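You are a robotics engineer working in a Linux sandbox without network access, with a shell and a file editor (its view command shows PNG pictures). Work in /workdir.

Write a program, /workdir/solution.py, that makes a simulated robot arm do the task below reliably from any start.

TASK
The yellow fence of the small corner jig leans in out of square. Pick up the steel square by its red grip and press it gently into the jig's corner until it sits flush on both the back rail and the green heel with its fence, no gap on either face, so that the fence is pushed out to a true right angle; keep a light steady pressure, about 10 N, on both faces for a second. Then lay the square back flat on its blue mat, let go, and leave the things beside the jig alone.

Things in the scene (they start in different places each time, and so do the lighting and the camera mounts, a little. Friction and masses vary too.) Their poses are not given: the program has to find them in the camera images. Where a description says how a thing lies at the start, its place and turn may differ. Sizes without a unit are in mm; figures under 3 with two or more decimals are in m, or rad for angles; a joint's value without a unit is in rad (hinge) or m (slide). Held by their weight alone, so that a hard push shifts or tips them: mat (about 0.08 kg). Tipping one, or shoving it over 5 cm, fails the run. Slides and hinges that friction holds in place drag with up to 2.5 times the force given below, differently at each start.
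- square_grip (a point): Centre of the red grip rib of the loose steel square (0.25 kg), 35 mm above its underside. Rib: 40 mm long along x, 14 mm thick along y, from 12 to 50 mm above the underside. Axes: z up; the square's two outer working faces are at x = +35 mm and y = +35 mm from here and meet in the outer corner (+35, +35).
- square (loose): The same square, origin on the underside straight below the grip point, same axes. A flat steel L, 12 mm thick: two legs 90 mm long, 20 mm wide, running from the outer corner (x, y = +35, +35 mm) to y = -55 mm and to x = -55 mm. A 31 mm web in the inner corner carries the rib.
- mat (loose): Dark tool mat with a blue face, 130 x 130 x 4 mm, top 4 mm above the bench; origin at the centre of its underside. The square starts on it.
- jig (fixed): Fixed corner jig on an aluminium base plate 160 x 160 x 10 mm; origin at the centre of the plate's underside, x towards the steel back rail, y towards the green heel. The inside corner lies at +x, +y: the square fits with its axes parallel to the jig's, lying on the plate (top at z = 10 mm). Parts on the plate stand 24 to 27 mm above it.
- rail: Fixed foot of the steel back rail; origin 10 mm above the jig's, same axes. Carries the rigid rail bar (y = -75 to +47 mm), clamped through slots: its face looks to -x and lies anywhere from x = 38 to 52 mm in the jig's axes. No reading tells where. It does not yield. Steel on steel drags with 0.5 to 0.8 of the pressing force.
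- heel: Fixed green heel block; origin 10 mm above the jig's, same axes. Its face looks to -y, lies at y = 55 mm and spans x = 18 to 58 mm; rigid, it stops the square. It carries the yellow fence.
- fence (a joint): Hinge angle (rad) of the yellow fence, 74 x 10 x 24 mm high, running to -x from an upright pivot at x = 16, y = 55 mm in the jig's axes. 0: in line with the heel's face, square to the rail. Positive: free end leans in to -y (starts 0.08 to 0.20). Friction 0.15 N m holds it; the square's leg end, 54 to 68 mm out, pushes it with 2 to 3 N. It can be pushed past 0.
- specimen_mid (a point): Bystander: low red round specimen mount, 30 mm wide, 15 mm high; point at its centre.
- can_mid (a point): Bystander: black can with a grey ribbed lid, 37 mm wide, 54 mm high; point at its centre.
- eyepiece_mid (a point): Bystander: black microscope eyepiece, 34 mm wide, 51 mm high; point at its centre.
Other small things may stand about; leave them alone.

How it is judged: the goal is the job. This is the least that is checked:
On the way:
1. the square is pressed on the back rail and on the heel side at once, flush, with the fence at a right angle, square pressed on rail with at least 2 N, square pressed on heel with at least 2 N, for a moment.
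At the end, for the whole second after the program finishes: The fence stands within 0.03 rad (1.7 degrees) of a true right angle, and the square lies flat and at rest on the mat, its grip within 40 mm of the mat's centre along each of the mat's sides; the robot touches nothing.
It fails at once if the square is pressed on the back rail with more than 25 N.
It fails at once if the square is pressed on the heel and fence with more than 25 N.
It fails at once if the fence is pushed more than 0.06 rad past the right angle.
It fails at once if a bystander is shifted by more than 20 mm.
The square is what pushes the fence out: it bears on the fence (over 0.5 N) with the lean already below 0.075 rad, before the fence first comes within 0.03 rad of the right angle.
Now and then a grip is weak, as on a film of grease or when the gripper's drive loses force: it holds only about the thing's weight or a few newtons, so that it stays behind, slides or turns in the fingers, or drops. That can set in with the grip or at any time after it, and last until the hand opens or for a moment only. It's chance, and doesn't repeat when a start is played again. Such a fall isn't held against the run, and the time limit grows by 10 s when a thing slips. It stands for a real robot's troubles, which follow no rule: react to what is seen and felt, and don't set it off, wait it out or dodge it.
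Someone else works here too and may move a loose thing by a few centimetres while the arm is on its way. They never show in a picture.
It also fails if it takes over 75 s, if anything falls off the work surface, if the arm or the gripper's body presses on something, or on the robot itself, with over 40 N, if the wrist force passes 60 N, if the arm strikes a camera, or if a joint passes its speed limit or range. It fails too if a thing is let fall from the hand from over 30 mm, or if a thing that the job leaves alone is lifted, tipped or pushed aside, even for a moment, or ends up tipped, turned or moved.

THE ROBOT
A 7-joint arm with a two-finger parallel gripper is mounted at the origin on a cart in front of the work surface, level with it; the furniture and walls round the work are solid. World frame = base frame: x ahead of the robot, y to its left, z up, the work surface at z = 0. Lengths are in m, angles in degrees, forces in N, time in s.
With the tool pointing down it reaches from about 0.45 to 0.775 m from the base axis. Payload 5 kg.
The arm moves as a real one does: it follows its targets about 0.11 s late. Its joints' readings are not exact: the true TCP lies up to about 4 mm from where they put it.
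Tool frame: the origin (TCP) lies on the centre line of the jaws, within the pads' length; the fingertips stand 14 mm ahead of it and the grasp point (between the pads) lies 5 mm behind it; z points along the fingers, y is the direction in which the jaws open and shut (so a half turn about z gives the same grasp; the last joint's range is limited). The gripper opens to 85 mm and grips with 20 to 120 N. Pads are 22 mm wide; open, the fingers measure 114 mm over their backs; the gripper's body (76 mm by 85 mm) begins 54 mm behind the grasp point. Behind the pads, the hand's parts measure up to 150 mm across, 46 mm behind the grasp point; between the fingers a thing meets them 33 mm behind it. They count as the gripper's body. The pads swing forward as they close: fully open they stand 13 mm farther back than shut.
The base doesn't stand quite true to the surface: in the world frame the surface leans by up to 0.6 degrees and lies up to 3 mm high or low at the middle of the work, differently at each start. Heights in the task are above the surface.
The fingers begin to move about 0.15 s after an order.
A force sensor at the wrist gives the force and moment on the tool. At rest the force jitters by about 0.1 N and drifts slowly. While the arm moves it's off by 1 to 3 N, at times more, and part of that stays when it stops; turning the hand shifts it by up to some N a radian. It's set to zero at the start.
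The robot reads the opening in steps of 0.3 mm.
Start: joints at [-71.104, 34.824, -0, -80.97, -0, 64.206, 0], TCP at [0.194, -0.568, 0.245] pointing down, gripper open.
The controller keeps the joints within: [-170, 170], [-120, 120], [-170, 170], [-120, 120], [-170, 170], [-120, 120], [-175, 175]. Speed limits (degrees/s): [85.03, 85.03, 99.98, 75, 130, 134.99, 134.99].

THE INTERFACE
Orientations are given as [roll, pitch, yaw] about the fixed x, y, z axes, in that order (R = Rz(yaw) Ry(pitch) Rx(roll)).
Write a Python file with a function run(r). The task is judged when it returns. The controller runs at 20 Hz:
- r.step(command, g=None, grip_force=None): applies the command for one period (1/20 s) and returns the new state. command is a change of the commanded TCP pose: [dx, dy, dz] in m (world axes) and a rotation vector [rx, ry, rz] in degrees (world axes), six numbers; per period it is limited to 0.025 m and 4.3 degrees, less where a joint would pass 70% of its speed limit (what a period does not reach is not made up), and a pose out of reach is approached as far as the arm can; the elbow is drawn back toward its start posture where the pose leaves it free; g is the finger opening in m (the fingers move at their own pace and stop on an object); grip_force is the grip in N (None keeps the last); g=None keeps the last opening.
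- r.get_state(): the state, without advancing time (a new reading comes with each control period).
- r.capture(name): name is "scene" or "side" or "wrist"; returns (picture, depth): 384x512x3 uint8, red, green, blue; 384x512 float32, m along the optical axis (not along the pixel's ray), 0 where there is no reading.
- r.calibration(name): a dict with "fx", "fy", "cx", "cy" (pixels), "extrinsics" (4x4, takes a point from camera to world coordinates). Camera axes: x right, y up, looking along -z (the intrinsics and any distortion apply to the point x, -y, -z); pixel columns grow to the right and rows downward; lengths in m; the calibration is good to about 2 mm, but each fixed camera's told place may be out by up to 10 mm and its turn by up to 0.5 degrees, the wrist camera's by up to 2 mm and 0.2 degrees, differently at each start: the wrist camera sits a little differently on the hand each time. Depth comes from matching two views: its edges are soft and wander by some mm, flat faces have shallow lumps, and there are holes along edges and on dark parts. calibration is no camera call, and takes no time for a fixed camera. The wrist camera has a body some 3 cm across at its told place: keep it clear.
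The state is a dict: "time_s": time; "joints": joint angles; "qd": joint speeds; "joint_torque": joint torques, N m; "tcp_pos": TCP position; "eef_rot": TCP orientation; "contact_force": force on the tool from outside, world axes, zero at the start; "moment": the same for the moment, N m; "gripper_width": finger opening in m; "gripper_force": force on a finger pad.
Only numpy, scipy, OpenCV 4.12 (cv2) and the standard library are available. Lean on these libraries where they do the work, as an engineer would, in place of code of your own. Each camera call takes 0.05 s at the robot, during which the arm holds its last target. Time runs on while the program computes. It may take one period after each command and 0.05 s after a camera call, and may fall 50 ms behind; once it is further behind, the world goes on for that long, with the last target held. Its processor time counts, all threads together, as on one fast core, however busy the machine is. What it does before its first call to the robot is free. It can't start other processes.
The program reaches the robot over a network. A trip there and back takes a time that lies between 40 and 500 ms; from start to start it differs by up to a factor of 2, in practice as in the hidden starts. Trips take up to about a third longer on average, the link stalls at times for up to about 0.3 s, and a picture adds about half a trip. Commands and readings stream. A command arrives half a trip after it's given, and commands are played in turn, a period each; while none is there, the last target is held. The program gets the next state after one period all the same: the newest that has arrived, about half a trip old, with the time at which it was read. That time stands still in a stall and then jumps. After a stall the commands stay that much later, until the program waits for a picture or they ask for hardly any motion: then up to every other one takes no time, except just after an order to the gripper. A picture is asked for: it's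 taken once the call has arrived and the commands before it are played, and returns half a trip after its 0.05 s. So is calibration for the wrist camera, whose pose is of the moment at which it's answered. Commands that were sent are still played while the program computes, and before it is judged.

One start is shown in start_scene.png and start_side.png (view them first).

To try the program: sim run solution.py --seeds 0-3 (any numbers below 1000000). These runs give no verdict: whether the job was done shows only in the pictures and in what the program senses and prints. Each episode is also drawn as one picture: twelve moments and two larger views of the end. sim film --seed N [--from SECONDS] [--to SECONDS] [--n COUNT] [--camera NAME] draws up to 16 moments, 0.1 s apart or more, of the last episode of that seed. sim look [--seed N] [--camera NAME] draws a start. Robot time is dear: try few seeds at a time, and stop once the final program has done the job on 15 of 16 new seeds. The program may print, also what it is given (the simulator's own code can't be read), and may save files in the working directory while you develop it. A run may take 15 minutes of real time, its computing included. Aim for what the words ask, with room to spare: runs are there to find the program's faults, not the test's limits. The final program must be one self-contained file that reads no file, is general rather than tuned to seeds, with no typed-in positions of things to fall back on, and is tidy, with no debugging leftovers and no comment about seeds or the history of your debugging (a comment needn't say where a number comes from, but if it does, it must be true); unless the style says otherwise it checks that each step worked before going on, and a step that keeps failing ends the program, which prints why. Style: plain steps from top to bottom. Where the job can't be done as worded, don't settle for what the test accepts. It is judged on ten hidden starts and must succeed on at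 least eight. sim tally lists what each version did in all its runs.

View /workdir/start_scene.png

View /workdir/start_side.png

```bash
cd /workdir; ls -la; sim --help; sim run --help; nproc; python3 -c "import cv2,scipy,numpy;print(cv2.__version__,scipy.__version__,numpy.__version__)"; python3 -c "import matplotlib"
```

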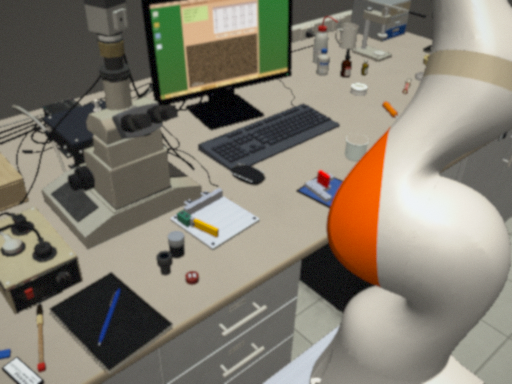

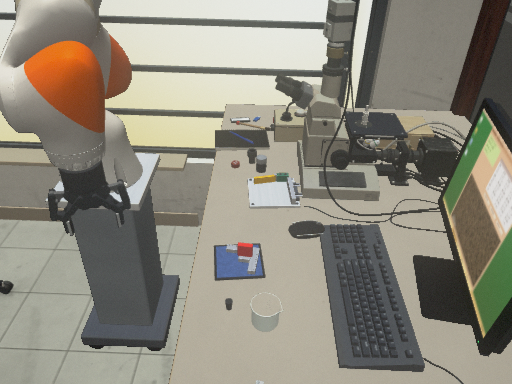

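```text
total 612
drwxr-xr-x  3 agent agent   4096 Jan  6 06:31 .
drwxr-xr-x 23 root  root    4096 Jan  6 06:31 ..
drwxr-xr-x  2 agent agent   4096 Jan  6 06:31 pics
-rw-r--r--  1 agent agent 310722 Jan  1  1970 start_scene.png
-rw-r--r--  1 agent agent 302593 Jan  1  1970 start_side.png
usage: sim [-h] {run,look,film,tally} ...

positional arguments:
  {run,look,film,tally}

options:
  -h, --help            show this help message and exit
usage: sim run [-h] [--seeds SEEDS] [--film] program

positional arguments:
  program

options:
  -h, --help     show this help message and exit
  --seeds SEEDS
  --film
4
4.12.0 1.16.1 2.3.5
Traceback (most recent call last):
  File "<string>", line 1, in <module>
    import matplotlib
ModuleNotFoundError: No module named 'matplotlib'
```

```bash
cd /workdir; sim look --help; sim film --help; for s in 1 2 3 4 5 6; do sim look --seed $s --camera side;  sim look --seed $s --camera scene; done; ls pics
```

```text
usage: sim look [-h] [--seed SEED] [--camera CAMERA]

options:
  -h, --help       show this help message and exit
  --seed SEED
  --camera CAMERA
usage: sim film [-h] [--seed SEED] [--from START] [--to STOP] [--n N]
                [--camera CAMERA]

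options:
  -h, --help       show this help message and exit
  --seed SEED
  --from START
  --to STOP
  --n N
  --camera CAMERA
picture: /workdir/pics/look_1.png
picture: /workdir/pics/look_2.png
picture: /workdir/pics/look_3.png
picture: /workdir/pics/look_4.png
picture: /workdir/pics/look_5.png
picture: /workdir/pics/look_6.png
picture: /workdir/pics/look_7.png
picture: /workdir/pics/look_8.png
picture: /workdir/pics/look_9.png
picture: /workdir/pics/look_10.png
picture: /workdir/pics/look_11.png
picture: /workdir/pics/look_12.png
look_1.png
look_10.png
look_11.png
look_12.png
look_2.png
look_3.png
look_4.png
look_5.png
look_6.png
look_7.png
look_8.png
look_9.png
```

```bash
cd /workdir; python3 -c "
import cv2,numpy as np
I=[cv2.imread(f'pics/look_{i}.png') for i in range(1,13)]
print(I[0].shape)
cv2.imwrite('pics/m.png',np.vstack([np.hstack(I[i:i+4]) for i in (0,4,8)]))"
```

View /workdir/pics/m.png

```text
(384, 512, 3)
```

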